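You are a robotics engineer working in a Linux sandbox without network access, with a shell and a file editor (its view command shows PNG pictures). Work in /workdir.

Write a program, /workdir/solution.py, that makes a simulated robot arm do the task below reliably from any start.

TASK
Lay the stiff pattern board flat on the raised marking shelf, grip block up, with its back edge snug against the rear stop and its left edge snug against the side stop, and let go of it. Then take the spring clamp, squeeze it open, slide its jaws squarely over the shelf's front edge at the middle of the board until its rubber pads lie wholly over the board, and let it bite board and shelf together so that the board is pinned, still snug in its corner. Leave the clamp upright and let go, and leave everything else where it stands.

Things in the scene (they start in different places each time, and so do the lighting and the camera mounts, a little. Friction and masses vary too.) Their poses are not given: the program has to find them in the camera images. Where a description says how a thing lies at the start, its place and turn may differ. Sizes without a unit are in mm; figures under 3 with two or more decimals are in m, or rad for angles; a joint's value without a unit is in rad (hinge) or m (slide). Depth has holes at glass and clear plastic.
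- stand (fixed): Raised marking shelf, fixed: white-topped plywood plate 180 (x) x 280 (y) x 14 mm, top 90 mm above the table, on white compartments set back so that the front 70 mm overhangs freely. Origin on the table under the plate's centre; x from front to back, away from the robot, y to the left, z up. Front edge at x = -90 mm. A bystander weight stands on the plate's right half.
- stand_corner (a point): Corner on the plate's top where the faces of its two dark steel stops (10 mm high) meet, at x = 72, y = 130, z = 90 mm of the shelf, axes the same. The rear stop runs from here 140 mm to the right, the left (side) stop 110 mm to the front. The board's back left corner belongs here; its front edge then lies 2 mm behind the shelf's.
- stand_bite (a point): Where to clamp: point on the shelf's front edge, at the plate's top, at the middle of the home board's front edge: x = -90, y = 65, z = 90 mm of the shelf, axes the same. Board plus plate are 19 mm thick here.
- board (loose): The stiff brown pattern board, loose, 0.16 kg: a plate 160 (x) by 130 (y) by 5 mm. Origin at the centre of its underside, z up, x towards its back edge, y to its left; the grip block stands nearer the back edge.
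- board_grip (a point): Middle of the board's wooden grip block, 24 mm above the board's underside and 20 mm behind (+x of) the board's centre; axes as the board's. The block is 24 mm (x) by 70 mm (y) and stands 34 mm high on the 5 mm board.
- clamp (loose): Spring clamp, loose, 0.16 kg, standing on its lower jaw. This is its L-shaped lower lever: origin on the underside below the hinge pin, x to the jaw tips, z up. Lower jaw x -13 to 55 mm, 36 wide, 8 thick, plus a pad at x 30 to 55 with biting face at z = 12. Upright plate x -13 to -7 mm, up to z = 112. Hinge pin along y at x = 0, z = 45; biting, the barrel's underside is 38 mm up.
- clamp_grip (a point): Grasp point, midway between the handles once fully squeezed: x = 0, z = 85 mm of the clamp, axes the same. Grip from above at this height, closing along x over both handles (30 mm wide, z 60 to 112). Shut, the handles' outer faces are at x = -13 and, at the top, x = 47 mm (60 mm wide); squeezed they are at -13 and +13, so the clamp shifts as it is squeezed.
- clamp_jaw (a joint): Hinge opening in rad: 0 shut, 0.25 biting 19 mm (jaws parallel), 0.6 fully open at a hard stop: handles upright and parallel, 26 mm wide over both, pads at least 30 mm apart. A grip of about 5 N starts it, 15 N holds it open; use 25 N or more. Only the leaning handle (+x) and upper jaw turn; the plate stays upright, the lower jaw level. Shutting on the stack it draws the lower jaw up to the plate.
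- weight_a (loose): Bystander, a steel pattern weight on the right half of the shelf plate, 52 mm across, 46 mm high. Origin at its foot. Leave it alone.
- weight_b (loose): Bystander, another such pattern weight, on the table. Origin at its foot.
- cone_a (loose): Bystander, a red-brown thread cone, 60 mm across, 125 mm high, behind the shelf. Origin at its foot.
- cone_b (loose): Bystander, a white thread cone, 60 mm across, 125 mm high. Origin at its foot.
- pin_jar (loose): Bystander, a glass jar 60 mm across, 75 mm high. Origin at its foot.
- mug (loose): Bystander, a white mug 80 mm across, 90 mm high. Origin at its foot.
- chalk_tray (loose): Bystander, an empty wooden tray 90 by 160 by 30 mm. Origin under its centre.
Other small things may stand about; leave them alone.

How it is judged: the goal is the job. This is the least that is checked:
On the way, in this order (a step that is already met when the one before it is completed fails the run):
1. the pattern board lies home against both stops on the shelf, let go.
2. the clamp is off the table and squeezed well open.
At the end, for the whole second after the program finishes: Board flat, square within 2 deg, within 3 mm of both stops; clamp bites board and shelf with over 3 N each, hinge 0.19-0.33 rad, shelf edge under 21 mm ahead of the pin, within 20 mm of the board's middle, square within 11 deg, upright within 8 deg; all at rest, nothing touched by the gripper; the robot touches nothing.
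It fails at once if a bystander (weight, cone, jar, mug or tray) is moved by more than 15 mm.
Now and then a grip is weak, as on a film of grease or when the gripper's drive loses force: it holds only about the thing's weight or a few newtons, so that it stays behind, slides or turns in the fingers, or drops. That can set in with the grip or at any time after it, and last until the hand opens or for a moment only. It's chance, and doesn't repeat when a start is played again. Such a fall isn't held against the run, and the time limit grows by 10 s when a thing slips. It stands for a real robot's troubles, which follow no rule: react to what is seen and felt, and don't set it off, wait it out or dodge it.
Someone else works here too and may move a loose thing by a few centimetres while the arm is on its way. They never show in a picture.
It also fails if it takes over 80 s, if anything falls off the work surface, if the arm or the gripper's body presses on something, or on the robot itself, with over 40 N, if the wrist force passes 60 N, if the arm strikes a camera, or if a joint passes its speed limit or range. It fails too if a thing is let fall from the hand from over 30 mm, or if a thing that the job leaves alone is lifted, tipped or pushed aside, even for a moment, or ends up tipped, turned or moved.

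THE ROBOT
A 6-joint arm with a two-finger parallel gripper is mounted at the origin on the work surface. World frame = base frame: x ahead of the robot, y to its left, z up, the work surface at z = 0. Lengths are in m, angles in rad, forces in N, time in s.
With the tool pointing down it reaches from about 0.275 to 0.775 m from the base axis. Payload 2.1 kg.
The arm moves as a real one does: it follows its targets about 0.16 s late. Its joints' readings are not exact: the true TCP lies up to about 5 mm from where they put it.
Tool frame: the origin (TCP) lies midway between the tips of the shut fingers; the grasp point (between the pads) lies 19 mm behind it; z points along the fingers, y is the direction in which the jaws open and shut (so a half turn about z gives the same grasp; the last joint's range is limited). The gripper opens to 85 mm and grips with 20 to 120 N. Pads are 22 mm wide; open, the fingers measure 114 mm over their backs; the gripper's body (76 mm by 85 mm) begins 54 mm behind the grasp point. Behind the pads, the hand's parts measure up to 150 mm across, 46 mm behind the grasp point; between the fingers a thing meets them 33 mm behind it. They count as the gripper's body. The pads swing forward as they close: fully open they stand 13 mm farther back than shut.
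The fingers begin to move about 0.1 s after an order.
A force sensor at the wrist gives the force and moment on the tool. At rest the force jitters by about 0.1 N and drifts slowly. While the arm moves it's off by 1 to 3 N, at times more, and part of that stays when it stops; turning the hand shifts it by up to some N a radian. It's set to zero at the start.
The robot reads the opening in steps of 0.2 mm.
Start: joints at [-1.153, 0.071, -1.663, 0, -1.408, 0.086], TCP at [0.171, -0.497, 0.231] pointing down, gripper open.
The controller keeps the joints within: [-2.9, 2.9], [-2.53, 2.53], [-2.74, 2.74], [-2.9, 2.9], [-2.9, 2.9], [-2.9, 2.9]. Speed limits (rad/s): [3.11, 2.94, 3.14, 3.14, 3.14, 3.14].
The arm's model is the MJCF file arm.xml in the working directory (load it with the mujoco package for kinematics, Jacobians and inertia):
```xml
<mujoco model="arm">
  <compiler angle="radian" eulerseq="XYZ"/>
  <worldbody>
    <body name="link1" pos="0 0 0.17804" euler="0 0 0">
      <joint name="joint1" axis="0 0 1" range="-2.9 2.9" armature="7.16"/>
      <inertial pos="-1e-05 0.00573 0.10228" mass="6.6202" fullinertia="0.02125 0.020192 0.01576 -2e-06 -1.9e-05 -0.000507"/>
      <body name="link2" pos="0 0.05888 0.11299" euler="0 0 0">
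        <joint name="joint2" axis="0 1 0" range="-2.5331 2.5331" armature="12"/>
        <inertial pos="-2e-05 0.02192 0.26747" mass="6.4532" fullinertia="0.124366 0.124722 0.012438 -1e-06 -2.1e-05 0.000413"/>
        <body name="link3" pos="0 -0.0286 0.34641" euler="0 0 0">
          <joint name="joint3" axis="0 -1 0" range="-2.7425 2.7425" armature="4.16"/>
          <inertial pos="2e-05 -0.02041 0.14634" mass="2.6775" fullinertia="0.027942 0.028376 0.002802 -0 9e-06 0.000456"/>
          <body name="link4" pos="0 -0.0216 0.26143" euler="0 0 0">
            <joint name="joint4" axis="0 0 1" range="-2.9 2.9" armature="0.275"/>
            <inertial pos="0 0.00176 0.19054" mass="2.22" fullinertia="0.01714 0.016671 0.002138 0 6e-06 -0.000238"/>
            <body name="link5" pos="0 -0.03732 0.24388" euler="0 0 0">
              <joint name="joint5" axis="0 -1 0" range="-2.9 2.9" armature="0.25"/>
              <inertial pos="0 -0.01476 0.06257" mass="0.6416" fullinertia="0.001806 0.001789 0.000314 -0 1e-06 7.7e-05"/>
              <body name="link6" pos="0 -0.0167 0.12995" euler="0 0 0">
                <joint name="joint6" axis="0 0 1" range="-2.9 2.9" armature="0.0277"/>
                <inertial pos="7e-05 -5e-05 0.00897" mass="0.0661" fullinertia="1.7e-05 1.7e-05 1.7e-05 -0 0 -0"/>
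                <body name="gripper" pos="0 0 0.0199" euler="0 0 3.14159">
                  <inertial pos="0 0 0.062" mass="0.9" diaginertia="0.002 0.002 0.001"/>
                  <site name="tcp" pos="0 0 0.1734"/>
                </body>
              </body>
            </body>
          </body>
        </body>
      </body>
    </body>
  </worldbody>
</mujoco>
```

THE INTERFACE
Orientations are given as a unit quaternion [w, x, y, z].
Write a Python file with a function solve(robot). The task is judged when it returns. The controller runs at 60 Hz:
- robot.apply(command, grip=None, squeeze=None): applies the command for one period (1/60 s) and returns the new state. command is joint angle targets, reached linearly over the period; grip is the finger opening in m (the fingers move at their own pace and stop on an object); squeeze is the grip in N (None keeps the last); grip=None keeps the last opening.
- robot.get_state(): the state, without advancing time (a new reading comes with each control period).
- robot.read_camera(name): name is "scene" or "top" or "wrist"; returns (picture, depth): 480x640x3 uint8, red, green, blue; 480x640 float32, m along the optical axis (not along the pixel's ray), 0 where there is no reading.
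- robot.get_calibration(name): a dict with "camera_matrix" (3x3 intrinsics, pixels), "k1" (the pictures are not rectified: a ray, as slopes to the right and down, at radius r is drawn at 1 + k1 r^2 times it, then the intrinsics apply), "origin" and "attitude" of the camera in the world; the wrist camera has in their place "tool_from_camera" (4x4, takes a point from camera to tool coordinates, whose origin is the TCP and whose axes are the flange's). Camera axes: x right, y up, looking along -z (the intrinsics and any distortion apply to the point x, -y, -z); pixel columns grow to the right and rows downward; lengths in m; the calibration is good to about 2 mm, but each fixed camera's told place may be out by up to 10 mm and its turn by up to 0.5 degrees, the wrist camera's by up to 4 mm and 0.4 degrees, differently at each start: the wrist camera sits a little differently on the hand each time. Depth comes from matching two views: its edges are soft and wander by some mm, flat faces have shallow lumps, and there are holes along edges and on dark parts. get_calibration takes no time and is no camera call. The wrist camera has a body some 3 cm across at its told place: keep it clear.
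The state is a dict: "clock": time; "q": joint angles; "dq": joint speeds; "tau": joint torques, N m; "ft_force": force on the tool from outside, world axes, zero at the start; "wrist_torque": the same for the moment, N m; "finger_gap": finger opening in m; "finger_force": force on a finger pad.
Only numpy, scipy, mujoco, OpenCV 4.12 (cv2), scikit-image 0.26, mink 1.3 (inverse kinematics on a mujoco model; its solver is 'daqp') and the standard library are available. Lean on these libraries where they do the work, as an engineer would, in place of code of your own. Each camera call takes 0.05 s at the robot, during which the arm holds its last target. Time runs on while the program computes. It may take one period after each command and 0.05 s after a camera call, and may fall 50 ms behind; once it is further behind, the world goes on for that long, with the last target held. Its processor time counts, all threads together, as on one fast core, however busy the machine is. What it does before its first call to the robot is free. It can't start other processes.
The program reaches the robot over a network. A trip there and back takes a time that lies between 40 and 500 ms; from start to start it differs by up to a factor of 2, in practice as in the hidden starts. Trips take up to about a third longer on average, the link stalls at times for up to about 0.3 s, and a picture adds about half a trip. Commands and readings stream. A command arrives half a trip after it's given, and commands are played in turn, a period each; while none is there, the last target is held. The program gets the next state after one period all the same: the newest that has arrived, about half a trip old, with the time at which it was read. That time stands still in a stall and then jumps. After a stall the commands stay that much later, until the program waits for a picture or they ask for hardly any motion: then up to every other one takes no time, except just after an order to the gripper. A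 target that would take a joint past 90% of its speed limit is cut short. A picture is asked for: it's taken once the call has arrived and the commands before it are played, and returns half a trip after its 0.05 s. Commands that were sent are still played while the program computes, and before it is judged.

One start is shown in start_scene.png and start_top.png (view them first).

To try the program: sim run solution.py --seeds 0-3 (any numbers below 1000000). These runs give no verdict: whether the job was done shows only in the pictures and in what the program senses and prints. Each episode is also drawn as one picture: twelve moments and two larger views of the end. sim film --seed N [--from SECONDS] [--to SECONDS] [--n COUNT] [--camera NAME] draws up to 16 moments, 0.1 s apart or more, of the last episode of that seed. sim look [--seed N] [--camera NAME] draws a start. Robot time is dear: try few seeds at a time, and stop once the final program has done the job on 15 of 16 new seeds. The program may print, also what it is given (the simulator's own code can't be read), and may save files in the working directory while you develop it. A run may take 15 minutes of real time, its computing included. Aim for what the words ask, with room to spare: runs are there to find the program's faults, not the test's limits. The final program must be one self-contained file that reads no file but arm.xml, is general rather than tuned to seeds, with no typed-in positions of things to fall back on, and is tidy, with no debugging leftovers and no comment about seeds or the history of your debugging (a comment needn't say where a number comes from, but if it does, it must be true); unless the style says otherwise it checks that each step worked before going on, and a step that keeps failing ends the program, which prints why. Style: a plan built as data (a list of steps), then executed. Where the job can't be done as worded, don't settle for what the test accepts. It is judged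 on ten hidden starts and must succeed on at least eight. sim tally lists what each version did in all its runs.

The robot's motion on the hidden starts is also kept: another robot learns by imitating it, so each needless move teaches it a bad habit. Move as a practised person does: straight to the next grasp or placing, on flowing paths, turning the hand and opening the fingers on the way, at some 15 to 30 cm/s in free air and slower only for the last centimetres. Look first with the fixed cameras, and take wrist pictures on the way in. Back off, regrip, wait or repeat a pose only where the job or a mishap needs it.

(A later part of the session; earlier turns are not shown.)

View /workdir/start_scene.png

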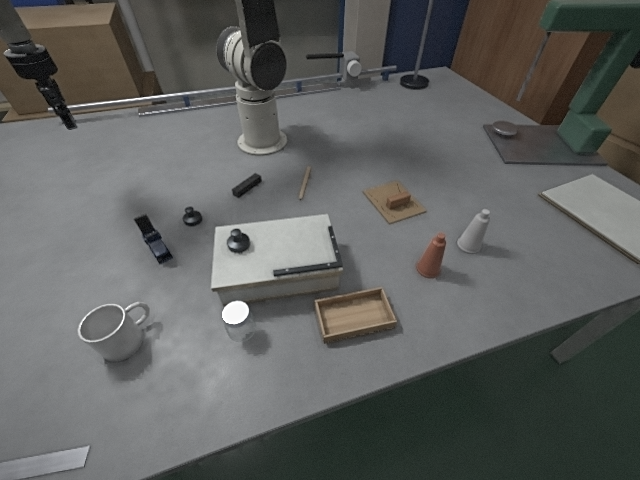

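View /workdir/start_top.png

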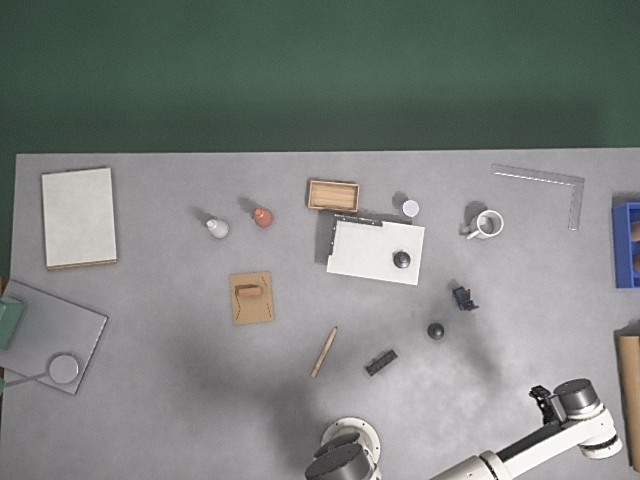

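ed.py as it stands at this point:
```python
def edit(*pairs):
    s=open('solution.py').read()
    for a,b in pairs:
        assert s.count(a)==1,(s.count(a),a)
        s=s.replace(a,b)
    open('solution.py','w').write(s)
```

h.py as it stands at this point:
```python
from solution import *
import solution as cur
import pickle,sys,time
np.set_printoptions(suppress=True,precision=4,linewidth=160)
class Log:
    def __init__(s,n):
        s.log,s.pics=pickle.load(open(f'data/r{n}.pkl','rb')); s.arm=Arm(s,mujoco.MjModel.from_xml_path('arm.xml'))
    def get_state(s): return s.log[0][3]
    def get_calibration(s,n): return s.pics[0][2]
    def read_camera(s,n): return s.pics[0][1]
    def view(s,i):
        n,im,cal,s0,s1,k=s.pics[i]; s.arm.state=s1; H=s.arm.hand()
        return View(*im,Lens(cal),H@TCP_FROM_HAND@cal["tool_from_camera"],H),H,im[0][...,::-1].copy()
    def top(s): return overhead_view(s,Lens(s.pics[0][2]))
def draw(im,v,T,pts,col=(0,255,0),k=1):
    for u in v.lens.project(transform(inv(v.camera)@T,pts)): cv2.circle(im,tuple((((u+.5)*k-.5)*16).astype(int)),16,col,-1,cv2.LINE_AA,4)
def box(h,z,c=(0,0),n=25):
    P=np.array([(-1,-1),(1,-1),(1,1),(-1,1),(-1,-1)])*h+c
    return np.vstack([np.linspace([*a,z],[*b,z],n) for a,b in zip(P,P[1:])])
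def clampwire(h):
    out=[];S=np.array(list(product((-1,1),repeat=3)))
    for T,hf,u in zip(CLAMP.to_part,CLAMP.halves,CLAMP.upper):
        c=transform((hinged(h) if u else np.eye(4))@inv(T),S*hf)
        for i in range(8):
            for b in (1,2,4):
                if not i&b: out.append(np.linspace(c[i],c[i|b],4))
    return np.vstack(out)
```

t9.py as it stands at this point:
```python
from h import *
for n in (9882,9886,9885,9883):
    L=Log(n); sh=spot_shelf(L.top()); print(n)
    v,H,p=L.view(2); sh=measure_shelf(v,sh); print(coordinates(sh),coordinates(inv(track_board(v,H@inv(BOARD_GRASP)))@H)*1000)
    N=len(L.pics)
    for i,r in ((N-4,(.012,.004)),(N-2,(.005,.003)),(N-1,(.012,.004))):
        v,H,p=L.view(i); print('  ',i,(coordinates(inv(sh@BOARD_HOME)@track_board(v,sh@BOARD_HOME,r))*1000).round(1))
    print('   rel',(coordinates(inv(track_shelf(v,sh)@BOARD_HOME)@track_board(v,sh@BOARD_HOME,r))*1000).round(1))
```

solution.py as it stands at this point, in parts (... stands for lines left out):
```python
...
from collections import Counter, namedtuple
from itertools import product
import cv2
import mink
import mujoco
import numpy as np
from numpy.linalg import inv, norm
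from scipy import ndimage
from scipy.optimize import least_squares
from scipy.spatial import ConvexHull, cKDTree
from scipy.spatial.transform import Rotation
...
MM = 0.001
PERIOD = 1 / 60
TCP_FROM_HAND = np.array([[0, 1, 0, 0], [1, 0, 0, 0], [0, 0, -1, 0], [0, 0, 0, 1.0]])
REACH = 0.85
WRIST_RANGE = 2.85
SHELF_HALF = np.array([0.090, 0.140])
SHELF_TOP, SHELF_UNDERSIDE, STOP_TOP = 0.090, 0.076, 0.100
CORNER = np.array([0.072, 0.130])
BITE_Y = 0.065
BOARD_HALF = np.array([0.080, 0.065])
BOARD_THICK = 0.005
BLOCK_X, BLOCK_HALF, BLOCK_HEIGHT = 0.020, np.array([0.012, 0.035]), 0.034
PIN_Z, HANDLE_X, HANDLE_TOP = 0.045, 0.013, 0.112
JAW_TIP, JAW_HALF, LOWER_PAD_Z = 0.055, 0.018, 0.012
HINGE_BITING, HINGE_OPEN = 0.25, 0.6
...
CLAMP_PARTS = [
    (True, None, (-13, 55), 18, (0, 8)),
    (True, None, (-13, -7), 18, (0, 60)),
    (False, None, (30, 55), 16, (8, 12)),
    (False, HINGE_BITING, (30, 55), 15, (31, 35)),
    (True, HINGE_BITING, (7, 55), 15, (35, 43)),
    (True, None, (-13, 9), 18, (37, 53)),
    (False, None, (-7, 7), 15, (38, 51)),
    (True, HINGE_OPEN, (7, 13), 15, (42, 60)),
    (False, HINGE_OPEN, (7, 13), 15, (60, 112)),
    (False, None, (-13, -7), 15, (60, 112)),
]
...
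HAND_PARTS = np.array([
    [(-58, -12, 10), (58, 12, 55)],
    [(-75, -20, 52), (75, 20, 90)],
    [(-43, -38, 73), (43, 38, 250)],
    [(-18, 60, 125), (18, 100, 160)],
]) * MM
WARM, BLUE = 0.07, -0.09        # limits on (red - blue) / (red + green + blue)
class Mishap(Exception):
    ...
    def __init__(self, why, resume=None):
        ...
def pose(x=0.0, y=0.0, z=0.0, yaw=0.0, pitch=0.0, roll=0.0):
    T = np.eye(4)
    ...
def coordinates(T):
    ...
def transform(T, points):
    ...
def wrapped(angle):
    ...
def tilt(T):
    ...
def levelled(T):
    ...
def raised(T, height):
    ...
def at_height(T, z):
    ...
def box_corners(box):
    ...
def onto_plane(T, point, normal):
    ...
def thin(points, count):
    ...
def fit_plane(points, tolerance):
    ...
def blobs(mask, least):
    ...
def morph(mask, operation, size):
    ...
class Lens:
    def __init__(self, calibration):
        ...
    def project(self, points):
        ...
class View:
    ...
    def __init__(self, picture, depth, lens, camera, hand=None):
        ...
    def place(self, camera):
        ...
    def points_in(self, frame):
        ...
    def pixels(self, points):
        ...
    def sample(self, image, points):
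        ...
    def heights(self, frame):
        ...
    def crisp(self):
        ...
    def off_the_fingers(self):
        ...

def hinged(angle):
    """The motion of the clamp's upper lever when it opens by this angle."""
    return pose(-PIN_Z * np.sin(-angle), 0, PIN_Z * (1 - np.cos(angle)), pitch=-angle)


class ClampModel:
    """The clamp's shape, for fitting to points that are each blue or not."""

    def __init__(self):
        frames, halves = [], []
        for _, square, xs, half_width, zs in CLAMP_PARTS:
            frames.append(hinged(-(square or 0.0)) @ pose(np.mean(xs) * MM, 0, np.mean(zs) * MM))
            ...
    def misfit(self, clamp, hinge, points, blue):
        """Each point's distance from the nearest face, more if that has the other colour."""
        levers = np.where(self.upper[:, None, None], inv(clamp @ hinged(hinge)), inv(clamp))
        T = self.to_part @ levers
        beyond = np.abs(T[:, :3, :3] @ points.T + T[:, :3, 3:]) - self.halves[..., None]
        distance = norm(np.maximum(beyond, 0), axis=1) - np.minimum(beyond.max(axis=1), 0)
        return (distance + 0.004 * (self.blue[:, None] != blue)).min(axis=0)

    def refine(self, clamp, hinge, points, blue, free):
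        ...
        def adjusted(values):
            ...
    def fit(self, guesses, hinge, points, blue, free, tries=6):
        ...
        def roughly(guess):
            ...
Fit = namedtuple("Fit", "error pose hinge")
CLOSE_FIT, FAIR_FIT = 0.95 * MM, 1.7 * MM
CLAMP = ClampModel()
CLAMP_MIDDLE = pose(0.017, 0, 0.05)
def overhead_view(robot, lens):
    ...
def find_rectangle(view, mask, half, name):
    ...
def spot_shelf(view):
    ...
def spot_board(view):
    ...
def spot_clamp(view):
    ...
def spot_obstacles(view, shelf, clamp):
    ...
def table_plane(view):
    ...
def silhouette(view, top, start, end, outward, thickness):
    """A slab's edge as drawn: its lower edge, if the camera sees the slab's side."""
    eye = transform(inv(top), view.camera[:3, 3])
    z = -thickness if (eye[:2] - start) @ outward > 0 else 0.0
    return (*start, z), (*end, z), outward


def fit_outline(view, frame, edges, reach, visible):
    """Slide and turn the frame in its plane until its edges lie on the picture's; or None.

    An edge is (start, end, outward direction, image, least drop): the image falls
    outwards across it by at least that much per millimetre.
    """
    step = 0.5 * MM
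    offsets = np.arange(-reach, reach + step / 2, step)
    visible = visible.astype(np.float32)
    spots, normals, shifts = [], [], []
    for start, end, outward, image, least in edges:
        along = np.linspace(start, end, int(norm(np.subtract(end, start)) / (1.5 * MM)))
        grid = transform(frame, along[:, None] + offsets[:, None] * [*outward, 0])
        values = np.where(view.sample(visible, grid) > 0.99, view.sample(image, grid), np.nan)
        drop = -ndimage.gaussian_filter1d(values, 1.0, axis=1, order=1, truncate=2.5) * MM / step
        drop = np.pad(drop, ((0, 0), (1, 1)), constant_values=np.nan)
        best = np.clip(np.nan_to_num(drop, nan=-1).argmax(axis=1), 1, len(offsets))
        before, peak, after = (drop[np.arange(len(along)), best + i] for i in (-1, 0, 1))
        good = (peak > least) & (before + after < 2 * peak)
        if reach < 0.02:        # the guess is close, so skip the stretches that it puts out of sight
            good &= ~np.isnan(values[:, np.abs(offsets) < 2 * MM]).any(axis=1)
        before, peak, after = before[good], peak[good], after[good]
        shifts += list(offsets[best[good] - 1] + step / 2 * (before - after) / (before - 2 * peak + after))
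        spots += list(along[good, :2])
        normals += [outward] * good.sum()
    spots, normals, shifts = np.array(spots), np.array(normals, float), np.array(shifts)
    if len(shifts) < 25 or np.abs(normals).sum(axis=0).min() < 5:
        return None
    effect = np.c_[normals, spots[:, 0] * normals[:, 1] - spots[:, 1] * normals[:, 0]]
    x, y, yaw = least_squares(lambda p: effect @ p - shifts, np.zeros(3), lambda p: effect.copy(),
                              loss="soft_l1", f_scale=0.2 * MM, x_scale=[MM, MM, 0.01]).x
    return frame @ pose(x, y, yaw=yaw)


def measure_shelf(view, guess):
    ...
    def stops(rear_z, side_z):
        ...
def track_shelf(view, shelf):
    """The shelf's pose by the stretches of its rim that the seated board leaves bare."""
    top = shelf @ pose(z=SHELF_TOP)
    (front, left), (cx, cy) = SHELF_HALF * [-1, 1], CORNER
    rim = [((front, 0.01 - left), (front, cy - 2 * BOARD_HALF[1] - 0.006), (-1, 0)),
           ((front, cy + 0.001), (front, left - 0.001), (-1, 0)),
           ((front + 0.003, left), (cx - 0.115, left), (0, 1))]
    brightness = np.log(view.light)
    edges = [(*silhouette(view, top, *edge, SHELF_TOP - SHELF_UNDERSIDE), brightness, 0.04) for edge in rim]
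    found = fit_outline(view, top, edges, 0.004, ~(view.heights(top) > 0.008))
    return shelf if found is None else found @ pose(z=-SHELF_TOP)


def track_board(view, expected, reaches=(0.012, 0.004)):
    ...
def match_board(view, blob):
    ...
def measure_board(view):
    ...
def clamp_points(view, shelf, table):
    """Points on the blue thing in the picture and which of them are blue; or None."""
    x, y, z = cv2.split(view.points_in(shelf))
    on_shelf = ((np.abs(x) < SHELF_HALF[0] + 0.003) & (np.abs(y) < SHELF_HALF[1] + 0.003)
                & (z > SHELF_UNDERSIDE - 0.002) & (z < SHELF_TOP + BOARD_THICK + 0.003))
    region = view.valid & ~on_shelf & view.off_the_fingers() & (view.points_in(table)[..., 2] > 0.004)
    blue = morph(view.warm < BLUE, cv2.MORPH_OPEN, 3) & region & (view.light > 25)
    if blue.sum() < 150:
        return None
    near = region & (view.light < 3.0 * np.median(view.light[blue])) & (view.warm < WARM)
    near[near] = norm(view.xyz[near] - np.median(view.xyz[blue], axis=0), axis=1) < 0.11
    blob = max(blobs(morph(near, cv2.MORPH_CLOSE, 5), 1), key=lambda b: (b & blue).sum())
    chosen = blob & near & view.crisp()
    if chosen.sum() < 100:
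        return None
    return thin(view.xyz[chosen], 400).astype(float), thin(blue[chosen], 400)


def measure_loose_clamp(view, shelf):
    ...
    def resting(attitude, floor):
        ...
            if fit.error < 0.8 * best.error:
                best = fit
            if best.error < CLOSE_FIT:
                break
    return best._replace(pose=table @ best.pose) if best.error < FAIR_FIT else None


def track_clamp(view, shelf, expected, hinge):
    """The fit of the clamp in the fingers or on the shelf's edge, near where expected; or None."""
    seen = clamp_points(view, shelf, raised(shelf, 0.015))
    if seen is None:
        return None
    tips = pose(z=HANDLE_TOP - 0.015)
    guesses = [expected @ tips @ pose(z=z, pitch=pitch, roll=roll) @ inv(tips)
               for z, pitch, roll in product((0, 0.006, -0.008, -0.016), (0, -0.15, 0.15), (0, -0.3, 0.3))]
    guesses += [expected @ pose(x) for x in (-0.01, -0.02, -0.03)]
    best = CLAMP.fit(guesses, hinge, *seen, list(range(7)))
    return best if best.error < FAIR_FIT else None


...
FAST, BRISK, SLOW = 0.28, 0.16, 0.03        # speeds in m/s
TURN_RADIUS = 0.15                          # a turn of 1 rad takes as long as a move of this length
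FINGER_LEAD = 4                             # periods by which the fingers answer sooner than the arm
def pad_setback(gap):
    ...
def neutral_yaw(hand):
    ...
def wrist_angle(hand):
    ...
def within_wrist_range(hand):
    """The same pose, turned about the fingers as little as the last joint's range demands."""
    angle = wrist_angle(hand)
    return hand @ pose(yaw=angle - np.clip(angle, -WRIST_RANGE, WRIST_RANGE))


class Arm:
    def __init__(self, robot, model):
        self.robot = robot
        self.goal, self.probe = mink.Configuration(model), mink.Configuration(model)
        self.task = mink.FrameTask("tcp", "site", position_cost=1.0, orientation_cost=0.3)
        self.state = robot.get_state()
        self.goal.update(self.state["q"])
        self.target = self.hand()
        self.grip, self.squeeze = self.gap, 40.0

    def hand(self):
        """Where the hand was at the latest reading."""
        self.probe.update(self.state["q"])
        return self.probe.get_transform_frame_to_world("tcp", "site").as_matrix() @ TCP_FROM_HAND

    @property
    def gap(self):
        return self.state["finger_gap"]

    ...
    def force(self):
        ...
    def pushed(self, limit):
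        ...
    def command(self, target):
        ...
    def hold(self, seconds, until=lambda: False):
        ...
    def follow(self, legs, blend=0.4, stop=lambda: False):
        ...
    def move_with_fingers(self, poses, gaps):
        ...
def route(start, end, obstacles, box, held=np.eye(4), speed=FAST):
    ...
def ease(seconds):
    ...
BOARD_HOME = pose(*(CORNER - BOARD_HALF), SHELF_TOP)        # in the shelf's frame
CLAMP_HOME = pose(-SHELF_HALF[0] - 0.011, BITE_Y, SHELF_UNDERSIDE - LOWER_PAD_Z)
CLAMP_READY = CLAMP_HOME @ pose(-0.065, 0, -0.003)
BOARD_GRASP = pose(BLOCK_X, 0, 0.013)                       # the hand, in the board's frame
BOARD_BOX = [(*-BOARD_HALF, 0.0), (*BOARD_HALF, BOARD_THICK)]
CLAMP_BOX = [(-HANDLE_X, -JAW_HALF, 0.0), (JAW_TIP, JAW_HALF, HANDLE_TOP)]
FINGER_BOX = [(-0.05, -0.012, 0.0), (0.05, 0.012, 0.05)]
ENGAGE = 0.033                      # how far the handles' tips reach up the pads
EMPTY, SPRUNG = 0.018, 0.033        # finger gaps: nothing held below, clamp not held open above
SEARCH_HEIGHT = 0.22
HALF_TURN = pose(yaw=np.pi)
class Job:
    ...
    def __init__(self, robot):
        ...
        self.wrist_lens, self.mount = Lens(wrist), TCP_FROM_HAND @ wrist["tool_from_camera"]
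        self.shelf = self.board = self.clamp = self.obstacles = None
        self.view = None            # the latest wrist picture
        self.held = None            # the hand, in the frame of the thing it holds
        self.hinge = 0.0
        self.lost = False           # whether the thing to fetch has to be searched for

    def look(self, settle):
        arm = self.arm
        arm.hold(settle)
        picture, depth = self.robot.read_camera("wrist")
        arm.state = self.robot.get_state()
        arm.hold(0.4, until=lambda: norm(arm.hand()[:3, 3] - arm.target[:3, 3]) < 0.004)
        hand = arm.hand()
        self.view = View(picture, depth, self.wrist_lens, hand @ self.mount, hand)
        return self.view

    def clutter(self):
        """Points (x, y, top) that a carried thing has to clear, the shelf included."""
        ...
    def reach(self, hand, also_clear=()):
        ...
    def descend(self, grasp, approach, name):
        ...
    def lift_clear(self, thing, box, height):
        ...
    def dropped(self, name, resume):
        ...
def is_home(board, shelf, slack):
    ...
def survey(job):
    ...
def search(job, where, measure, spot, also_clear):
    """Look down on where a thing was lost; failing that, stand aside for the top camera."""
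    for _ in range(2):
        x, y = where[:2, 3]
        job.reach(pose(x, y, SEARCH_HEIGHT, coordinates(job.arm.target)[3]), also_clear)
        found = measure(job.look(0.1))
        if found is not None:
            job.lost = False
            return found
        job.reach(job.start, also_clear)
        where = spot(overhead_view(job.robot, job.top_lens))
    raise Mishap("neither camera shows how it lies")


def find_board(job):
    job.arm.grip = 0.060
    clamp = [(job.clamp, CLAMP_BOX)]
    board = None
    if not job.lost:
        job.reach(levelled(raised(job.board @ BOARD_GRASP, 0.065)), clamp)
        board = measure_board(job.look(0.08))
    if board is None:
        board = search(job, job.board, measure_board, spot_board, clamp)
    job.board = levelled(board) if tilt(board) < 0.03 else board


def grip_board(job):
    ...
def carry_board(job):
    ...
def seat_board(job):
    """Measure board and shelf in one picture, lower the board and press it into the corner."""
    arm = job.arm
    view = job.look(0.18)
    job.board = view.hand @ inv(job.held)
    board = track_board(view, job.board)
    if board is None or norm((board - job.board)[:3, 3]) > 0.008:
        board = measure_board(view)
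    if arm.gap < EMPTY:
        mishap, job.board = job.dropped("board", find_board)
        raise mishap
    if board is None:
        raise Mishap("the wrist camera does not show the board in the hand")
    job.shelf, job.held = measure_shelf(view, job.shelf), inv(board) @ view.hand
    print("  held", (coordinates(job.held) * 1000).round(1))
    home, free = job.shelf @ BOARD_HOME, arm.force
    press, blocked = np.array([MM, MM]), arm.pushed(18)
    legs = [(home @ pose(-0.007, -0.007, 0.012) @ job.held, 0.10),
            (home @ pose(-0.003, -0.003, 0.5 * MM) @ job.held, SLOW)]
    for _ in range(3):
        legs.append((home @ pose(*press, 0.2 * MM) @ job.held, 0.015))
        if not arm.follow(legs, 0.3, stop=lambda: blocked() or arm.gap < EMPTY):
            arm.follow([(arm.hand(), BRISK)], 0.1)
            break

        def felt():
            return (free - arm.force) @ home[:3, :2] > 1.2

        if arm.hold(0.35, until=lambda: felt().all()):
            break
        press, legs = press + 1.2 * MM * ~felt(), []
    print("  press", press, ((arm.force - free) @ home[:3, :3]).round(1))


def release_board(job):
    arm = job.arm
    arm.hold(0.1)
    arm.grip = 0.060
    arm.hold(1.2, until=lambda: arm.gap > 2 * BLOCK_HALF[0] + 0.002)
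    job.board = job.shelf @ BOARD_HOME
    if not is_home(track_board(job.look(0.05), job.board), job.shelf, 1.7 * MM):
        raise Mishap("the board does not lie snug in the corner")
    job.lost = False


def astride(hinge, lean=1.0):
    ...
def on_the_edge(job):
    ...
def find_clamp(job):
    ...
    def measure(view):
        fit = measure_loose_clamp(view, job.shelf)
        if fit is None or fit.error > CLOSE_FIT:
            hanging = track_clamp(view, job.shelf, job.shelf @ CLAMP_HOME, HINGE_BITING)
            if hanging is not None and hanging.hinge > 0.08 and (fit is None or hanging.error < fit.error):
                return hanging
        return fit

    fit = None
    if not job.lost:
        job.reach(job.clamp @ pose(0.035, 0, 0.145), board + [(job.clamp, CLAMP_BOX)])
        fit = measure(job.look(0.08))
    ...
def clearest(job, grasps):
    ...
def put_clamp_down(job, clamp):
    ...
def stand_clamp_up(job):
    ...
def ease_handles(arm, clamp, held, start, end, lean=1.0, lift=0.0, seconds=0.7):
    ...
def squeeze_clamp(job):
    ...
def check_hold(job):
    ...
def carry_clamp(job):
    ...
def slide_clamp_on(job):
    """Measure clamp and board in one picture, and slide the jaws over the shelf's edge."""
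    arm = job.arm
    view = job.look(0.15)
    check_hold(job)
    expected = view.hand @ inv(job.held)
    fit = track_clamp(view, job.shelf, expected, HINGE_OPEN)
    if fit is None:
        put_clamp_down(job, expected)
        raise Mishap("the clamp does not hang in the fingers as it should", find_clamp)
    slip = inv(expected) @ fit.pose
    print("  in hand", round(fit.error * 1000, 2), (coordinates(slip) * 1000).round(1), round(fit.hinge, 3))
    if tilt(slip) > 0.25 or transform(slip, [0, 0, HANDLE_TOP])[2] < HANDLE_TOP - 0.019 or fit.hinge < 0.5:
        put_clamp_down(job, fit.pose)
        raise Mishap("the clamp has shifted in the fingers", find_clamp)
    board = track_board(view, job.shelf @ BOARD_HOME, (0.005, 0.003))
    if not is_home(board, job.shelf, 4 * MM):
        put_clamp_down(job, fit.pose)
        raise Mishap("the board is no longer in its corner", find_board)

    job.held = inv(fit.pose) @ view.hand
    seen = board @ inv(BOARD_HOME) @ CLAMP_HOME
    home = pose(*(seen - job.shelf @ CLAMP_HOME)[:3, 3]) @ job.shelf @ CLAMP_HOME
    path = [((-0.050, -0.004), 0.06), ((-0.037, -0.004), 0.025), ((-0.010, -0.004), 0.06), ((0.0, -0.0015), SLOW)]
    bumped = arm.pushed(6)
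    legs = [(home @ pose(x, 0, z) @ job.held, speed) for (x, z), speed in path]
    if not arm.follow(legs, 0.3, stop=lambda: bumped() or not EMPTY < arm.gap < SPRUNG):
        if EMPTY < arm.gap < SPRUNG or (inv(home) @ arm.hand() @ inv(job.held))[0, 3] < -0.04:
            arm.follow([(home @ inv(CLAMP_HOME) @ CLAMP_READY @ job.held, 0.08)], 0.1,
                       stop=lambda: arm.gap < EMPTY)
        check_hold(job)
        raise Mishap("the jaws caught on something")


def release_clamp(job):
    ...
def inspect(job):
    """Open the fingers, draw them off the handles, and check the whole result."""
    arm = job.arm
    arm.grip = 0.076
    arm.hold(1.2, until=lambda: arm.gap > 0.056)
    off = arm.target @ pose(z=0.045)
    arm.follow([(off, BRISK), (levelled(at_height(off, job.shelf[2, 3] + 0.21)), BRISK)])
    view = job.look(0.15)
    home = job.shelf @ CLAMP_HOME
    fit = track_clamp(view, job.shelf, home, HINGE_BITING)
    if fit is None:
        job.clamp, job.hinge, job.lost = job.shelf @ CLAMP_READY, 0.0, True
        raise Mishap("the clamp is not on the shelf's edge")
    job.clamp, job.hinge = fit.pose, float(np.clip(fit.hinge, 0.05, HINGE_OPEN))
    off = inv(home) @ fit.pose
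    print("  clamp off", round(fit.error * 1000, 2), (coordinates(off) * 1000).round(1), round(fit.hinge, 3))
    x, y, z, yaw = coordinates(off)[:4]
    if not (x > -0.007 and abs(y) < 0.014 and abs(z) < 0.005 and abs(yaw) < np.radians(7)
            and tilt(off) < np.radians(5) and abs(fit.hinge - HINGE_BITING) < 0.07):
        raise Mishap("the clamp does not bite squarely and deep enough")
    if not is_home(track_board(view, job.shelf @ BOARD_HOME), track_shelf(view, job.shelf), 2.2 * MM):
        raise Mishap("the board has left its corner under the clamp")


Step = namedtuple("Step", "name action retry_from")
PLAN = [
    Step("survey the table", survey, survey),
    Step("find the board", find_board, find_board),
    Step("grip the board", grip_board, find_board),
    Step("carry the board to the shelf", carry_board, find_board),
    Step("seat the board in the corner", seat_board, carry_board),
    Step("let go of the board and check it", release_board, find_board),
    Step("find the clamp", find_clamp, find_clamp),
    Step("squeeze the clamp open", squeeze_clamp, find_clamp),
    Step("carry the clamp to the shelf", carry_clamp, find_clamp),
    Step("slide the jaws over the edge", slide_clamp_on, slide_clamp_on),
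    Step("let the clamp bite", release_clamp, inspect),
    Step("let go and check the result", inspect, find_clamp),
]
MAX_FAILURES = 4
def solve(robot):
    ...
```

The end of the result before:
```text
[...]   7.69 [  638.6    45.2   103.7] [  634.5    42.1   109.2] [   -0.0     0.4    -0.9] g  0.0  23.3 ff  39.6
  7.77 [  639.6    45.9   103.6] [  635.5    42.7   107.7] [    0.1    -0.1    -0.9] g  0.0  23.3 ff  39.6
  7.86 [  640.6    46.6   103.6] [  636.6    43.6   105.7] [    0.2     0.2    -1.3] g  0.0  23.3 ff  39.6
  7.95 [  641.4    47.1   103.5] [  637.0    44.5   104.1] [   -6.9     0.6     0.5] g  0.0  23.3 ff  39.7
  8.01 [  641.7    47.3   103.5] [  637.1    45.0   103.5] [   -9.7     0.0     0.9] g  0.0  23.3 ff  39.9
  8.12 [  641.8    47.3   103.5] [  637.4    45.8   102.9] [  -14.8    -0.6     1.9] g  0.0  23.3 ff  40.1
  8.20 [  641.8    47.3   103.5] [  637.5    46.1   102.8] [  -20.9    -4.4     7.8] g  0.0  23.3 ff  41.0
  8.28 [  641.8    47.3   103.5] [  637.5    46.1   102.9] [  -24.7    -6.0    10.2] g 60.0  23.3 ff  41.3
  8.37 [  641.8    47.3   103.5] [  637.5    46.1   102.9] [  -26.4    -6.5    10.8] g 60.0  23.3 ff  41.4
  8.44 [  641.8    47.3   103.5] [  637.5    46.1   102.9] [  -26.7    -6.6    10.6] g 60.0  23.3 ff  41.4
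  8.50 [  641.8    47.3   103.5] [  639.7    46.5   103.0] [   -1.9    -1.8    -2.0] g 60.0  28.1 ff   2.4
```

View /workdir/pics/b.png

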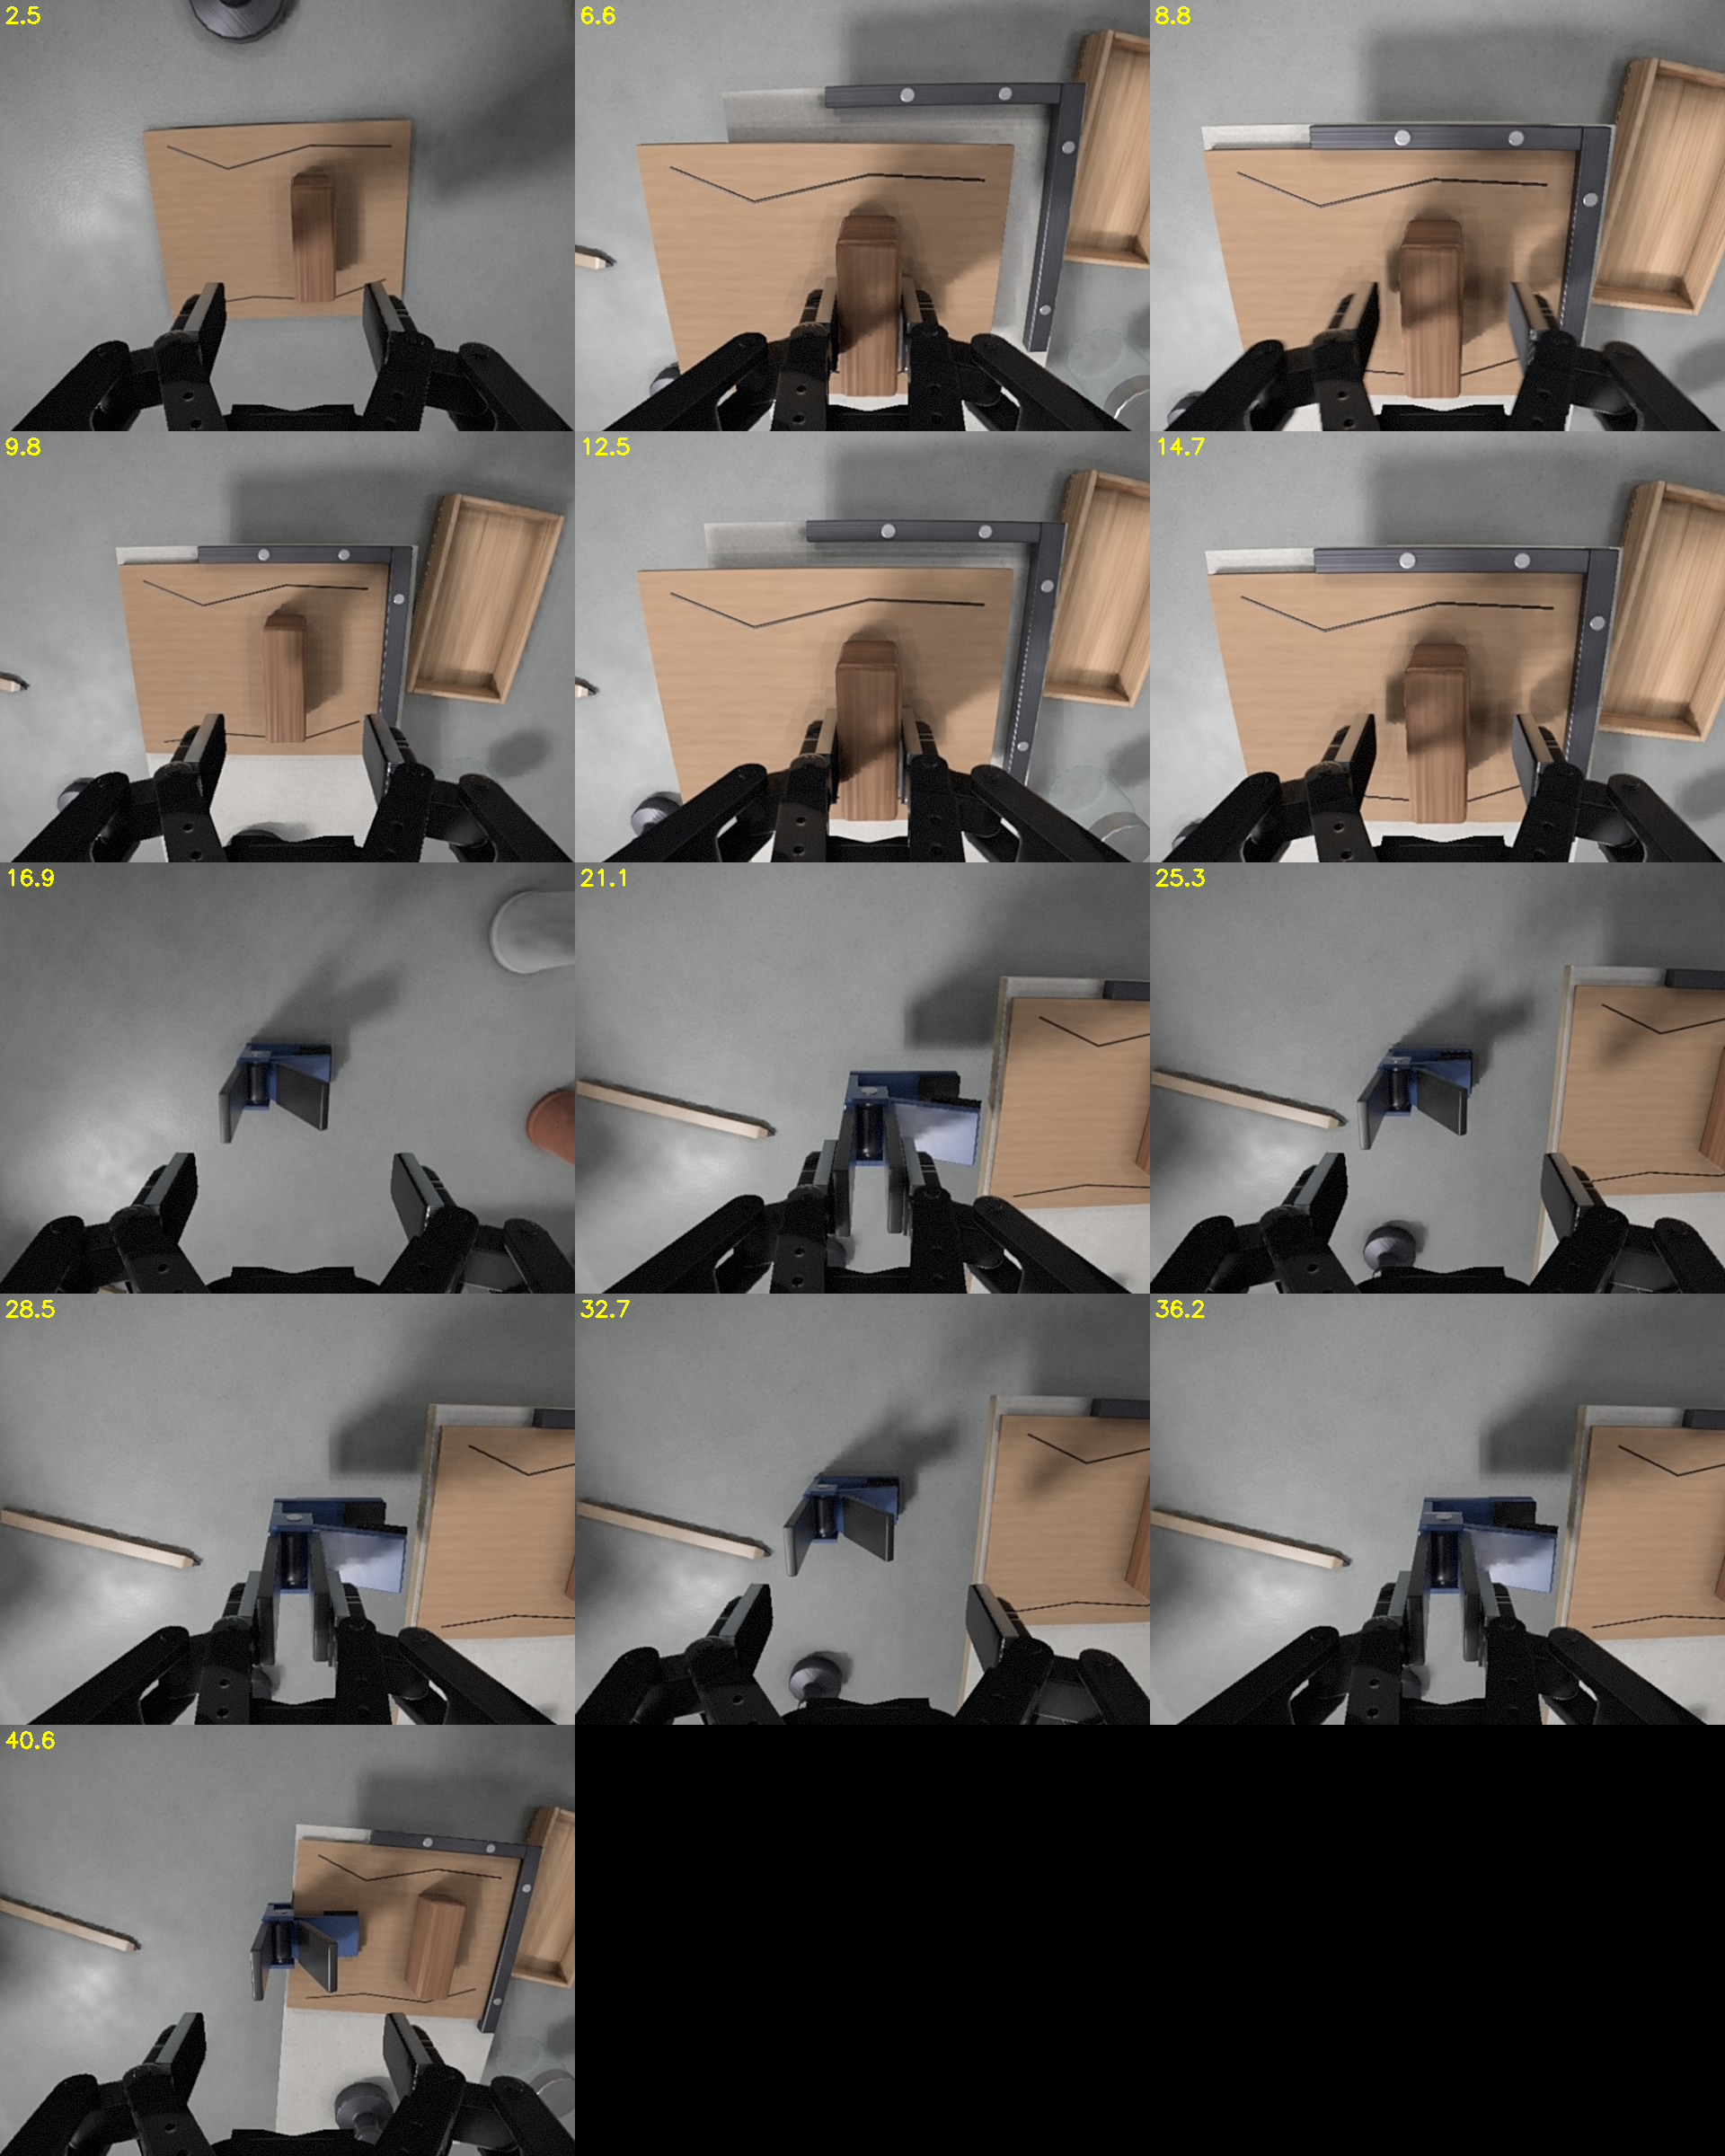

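```bash
cd /workdir; python - <<'E'
from ed import edit
edit(('''    def look(self, settle):
        arm = self.arm
        arm.hold(settle)
        picture, depth = self.robot.read_camera("wrist")
        arm.state = self.robot.get_state()
        arm.hold(0.4, until=lambda: norm(arm.hand()[:3, 3] - arm.target[:3, 3]) < 0.004)
''','''    def look(self, within=0.012):
        """Take a wrist picture once the readings, which lag, put the hand this near its target."""
        arm = self.arm
        arm.hold(0.8, until=lambda: arm.lag() < within)
        picture, depth = self.robot.read_camera("wrist")
        arm.state = self.robot.get_state()
        arm.hold(0.4, until=lambda: arm.lag() < 0.003)
'''),
('''    @property
    def gap(self):''','''    def lag(self):
        return norm(self.hand()[:3, 3] - self.target[:3, 3])

    @property
    def gap(self):'''),
("measure(job.look(0.1))","measure(job.look())"),
("measure_board(job.look(0.08))","measure_board(job.look())"),
("measure(job.look(0.08))","measure(job.look())"),
("view = job.look(0.18)","view = job.look(within=0.003)"),
("    view = job.look(0.15)\n    check_hold","    view = job.look(within=0.005)\n    check_hold"),
("    view = job.look(0.15)\n    home","    view = job.look(within=0.003)\n    home"),
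('''    job.board = job.shelf @ BOARD_HOME
    if not is_home(track_board(job.look(0.05), job.board), job.shelf, 1.7 * MM):
        raise''','''    view = job.look()
    job.shelf = track_shelf(view, job.shelf)
    job.board = job.shelf @ BOARD_HOME
    if not is_home(track_board(view, job.board), job.shelf, 1.5 * MM):
        raise'''),
("def fit_outline(view, frame, edges, reach, visible):","def fit_outline(view, frame, edges, reach, visible, may_turn=True):"),
("    effect = np.c_[normals, spots[:, 0] * normals[:, 1] - spots[:, 1] * normals[:, 0]]","    effect = np.c_[normals, may_turn * (spots[:, 0] * normals[:, 1] - spots[:, 1] * normals[:, 0])]"),
("min() < 5:","min() < 4:"),
("edges, 0.004, ~(view.heights(top) > 0.008))","edges, 0.005, ~(view.heights(top) > 0.008), may_turn=False)"),
('''The shelf's pose by the stretches''','''The shelf's place by the stretches'''),
('''        if not arm.follow(legs, 0.3, stop=lambda: blocked() or arm.gap < EMPTY):
            arm.follow([(arm.hand(), BRISK)], 0.1)
            break

        def felt():
            return (free - arm.force) @ home[:3, :2] > 1.2

        if arm.hold(0.35, until=lambda: felt().all()):
            break
        press, legs = press + 1.2 * MM * ~felt(), []
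''','''        if not arm.follow(legs, 0.3, stop=lambda: blocked() or arm.gap < EMPTY):
            break
        if arm.hold(0.4, until=lambda: felt().all()):
            break
        press, legs = press + 1.2 * MM * ~felt(), []
    if blocked():
        arm.follow([(arm.hand(), BRISK)], 0.1)
'''),
('''    press, blocked = np.array([MM, MM]), arm.pushed(18)
''','''
    def felt():
        return (free - arm.force) @ home[:3, :2] > 1.2

    press, blocked = np.array([MM, MM]), arm.pushed(14)
'''),
('''    """The clamp's shape, for fitting to points that are each blue or not."""''','''    """The clamp's shape, for fitting to points whose `blue` is 1, -1 (black) or 0 (unsure)."""'''),
("0.004 * (self.blue[:, None] != blue)","0.004 * np.where(self.blue[:, None], blue < 0, blue > 0)"),
('''"""Points on the blue thing in the picture and which of them are blue; or None."""''','''"""Points on the blue thing in the picture and their colours, as ClampModel takes them; or None."""'''),
("    near = region & (view.light < 3.0 * np.median(view.light[blue])) & (view.warm < WARM)\n",
"""    black = (view.warm > 0.4 * BLUE) & (view.light < 0.6 * np.median(view.light))
    glare = cv2.blur(view.warm, (5, 5)) < 0.25 * BLUE
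    near = region & (glare | (view.light < 1.1 * np.median(view.light))) & (view.warm < WARM)
"""),
("thin(blue[chosen], 400)","thin(blue[chosen] * 1 - black[chosen], 400)"),
("def track_clamp(view, shelf, expected, hinge):","def track_clamp(view, shelf, expected, hinge, hinge_known=False):"),
("list(range(7)))","list(range(6 if hinge_known else 7)))"),
("expected, HINGE_OPEN)","expected, HINGE_OPEN, hinge_known=True)"),
(" or fit.hinge < 0.5:",":"),
)
E
cat > t9.py <<'E'
from h import *
for n in (9882,9886,9885,9883,13978,13980,13984,13982):
    L=Log(n); sh=spot_shelf(L.top()); print(n)
    N=len(L.pics); k=5 if n in (9885,13980,13982) else 2
    v,H,p=L.view(k); sh=measure_shelf(v,sh)
    v,H,p=L.view(k+1); s2=track_shelf(v,sh); print(' rel',(coordinates(inv(sh)@s2)*1000).round(1)[:2],(coordinates(inv(s2@BOARD_HOME)@track_board(v,sh@BOARD_HOME))*1000).round(1)); sh=s2
    for i in range(k+2,N-1,2):
        v,H,p=L.view(i); t=time.time(); f=measure_loose_clamp(v,sh); print('  loose',round(f.error*1e3,2),coordinates(f.pose),round(time.time()-t,2))
        v,H,p=L.view(i+1); E=H@inv(astride(.6)[0]); f=track_clamp(v,sh,E,.6,True); print('  held',round(f.error*1e3,2),(coordinates(inv(E)@f.pose)*1000).round(1))
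    v,H,p=L.view(N-1); s2=track_shelf(v,sh); f=track_clamp(v,sh,sh@CLAMP_HOME,.25); print('  end',round(f.error*1e3,2),(coordinates(inv(s2@CLAMP_HOME)@f.pose)*1000).round(1),round(f.hinge,3),(coordinates(inv(s2@BOARD_HOME)@track_board(v,sh@BOARD_HOME))*1000).round(1))
E
OMP_NUM_THREADS=1 python t9.py
```

```text
9882
 rel [-0.1  0.2] [ 1.   0.2  0.7  6.6 -1.3  0.5]
  loose 0.78 [ 0.4243 -0.3696  0.0029 -0.4189  0.0011 -0.0033] 0.02
  held 0.55 [ -0.2   2.5  -0.9 -15.3  11.7  14.7]
  end 0.95 [-5.9 -0.5 -1.1 -6.4 70.2  8.1] 0.328 [-0.5 -0.  -1.2  3.7  0.6  1. ]
9886
 rel [-0.4  0.1] [ 0.6  0.4  0.3  6.9 -0.7  1.3]
  loose 0.69 [ 0.3913 -0.3034  0.0027 -0.1081  0.     -0.0044] 0.02
  held 0.59 [ -2.6   2.5  -0.8 -16.1  -8.5  18.8]
  end 0.65 [  4.2   0.   -1.2   8.3 -17.7   3.2] 0.229 [ 0.5  0.4 -1.1 -0.2  0.6  1.7]
9885
 rel [-0.1  0.1] [ 0.3  0.1  0.   5.7 -1.   0.2]
  loose 0.67 [ 0.5729 -0.4006  0.0027 -0.0212 -0.0069 -0.0033] 0.02
  held 0.62 [ 1.7  3.3 -1.  -4.5 -3.5  7. ]
  end 0.65 [  2.6   1.9  -0.5 -16.5 -22.4  13.5] 0.229 [ 0.6 -0.1  0.1  0.6 -2.8  0.3]
9883
 rel [-0.6  0.5] [ 0.2 -0.2  0.3  3.2 -0.9  0. ]
  loose 0.79 [ 0.4997 -0.4332  0.0032  0.2326  0.001  -0.0063] 0.02
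  held 0.62 [ -1.1   4.3  -0.6 -13.8  10.8  15.3]
  end 0.87 [  3.2   2.4  -1.7 -14.4  -9.6  32.6] 0.242 [ 0.3 -0.2 -1.3 -0.2 -0.1  1. ]
13978
 rel [-0.9  0.2] [ 0.8  0.   0.6  0.9 -1.7  0.4]
  loose 0.68 [ 0.5584 -0.3075  0.0009 -0.0134 -0.0009 -0.0035] 0.02
  held 0.62 [ -1.    2.9  -0.8  -1.9   6.1 -15.5]
  end 0.66 [  1.9   0.8  -0.8  -3.4 -16.4   8.8] 0.231 [ 0.1 -0.  -0.7  0.4  0.3  0.5]
13980
 rel [-1.8 -0.6] [ 0.6  0.1  0.4 -1.5 -1.3  1. ]
  loose 0.7 [ 0.46    0.34   -0.0015 -0.1312 -0.009   0.0007] 0.02
  held 0.65 [  1.2  -0.3   0.2 -21.5  -4.5  17.2]
  loose 0.66 [ 0.439   0.0754 -0.0035 -0.2033 -0.0087 -0.0036] 0.03
  held 0.64 [  4.    0.6   2.9 -14.9 -11.  -22.5]
  loose 0.66 [ 0.4398  0.0773 -0.0039 -0.2034 -0.0083 -0.0039] 0.02
  held 0.56 [ 3.1  1.8  3.2 -7.5 -8.3 -3.3]
  end 0.74 [  5.4  -4.1  -1.5  61.7  31.8 -27.9] 0.296 [ 0.4 -0.5 -0.7 -3.4 -2.3 -3.5]
13984
 rel [-0. -0.] [ 0.2  0.1  0.3  6.2  0.2 -0.1]
  loose 0.64 [ 0.3805  0.3166  0.0021 -0.6717  0.002   0.0034] 0.02
  held 0.57 [ 0.5  1.   0.1 -4.4  4.7 12.3]
  end 0.62 [  4.9   0.4  -2.1  11.7 -30.2  15.3] 0.227 [ 0.2  0.4 -1.6  1.9 -2.8 -1. ]
13982
 rel [ 0. -0.] [ 1.2  0.8  0.2 10.5 -1.3  0.9]
  loose 0.66 [ 0.3795  0.4607  0.0062  0.2433 -0.0007 -0.0049] 0.02
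  held 0.61 [-2.8 -0.6 -1.4 -7.4  0.4 -4.4]
  end 0.57 [ -0.6   0.9  -0.8   5.4 -16.   15.8] 0.242 [-0.1  0.7 -0.2  3.3 -2.  -1.4]
```

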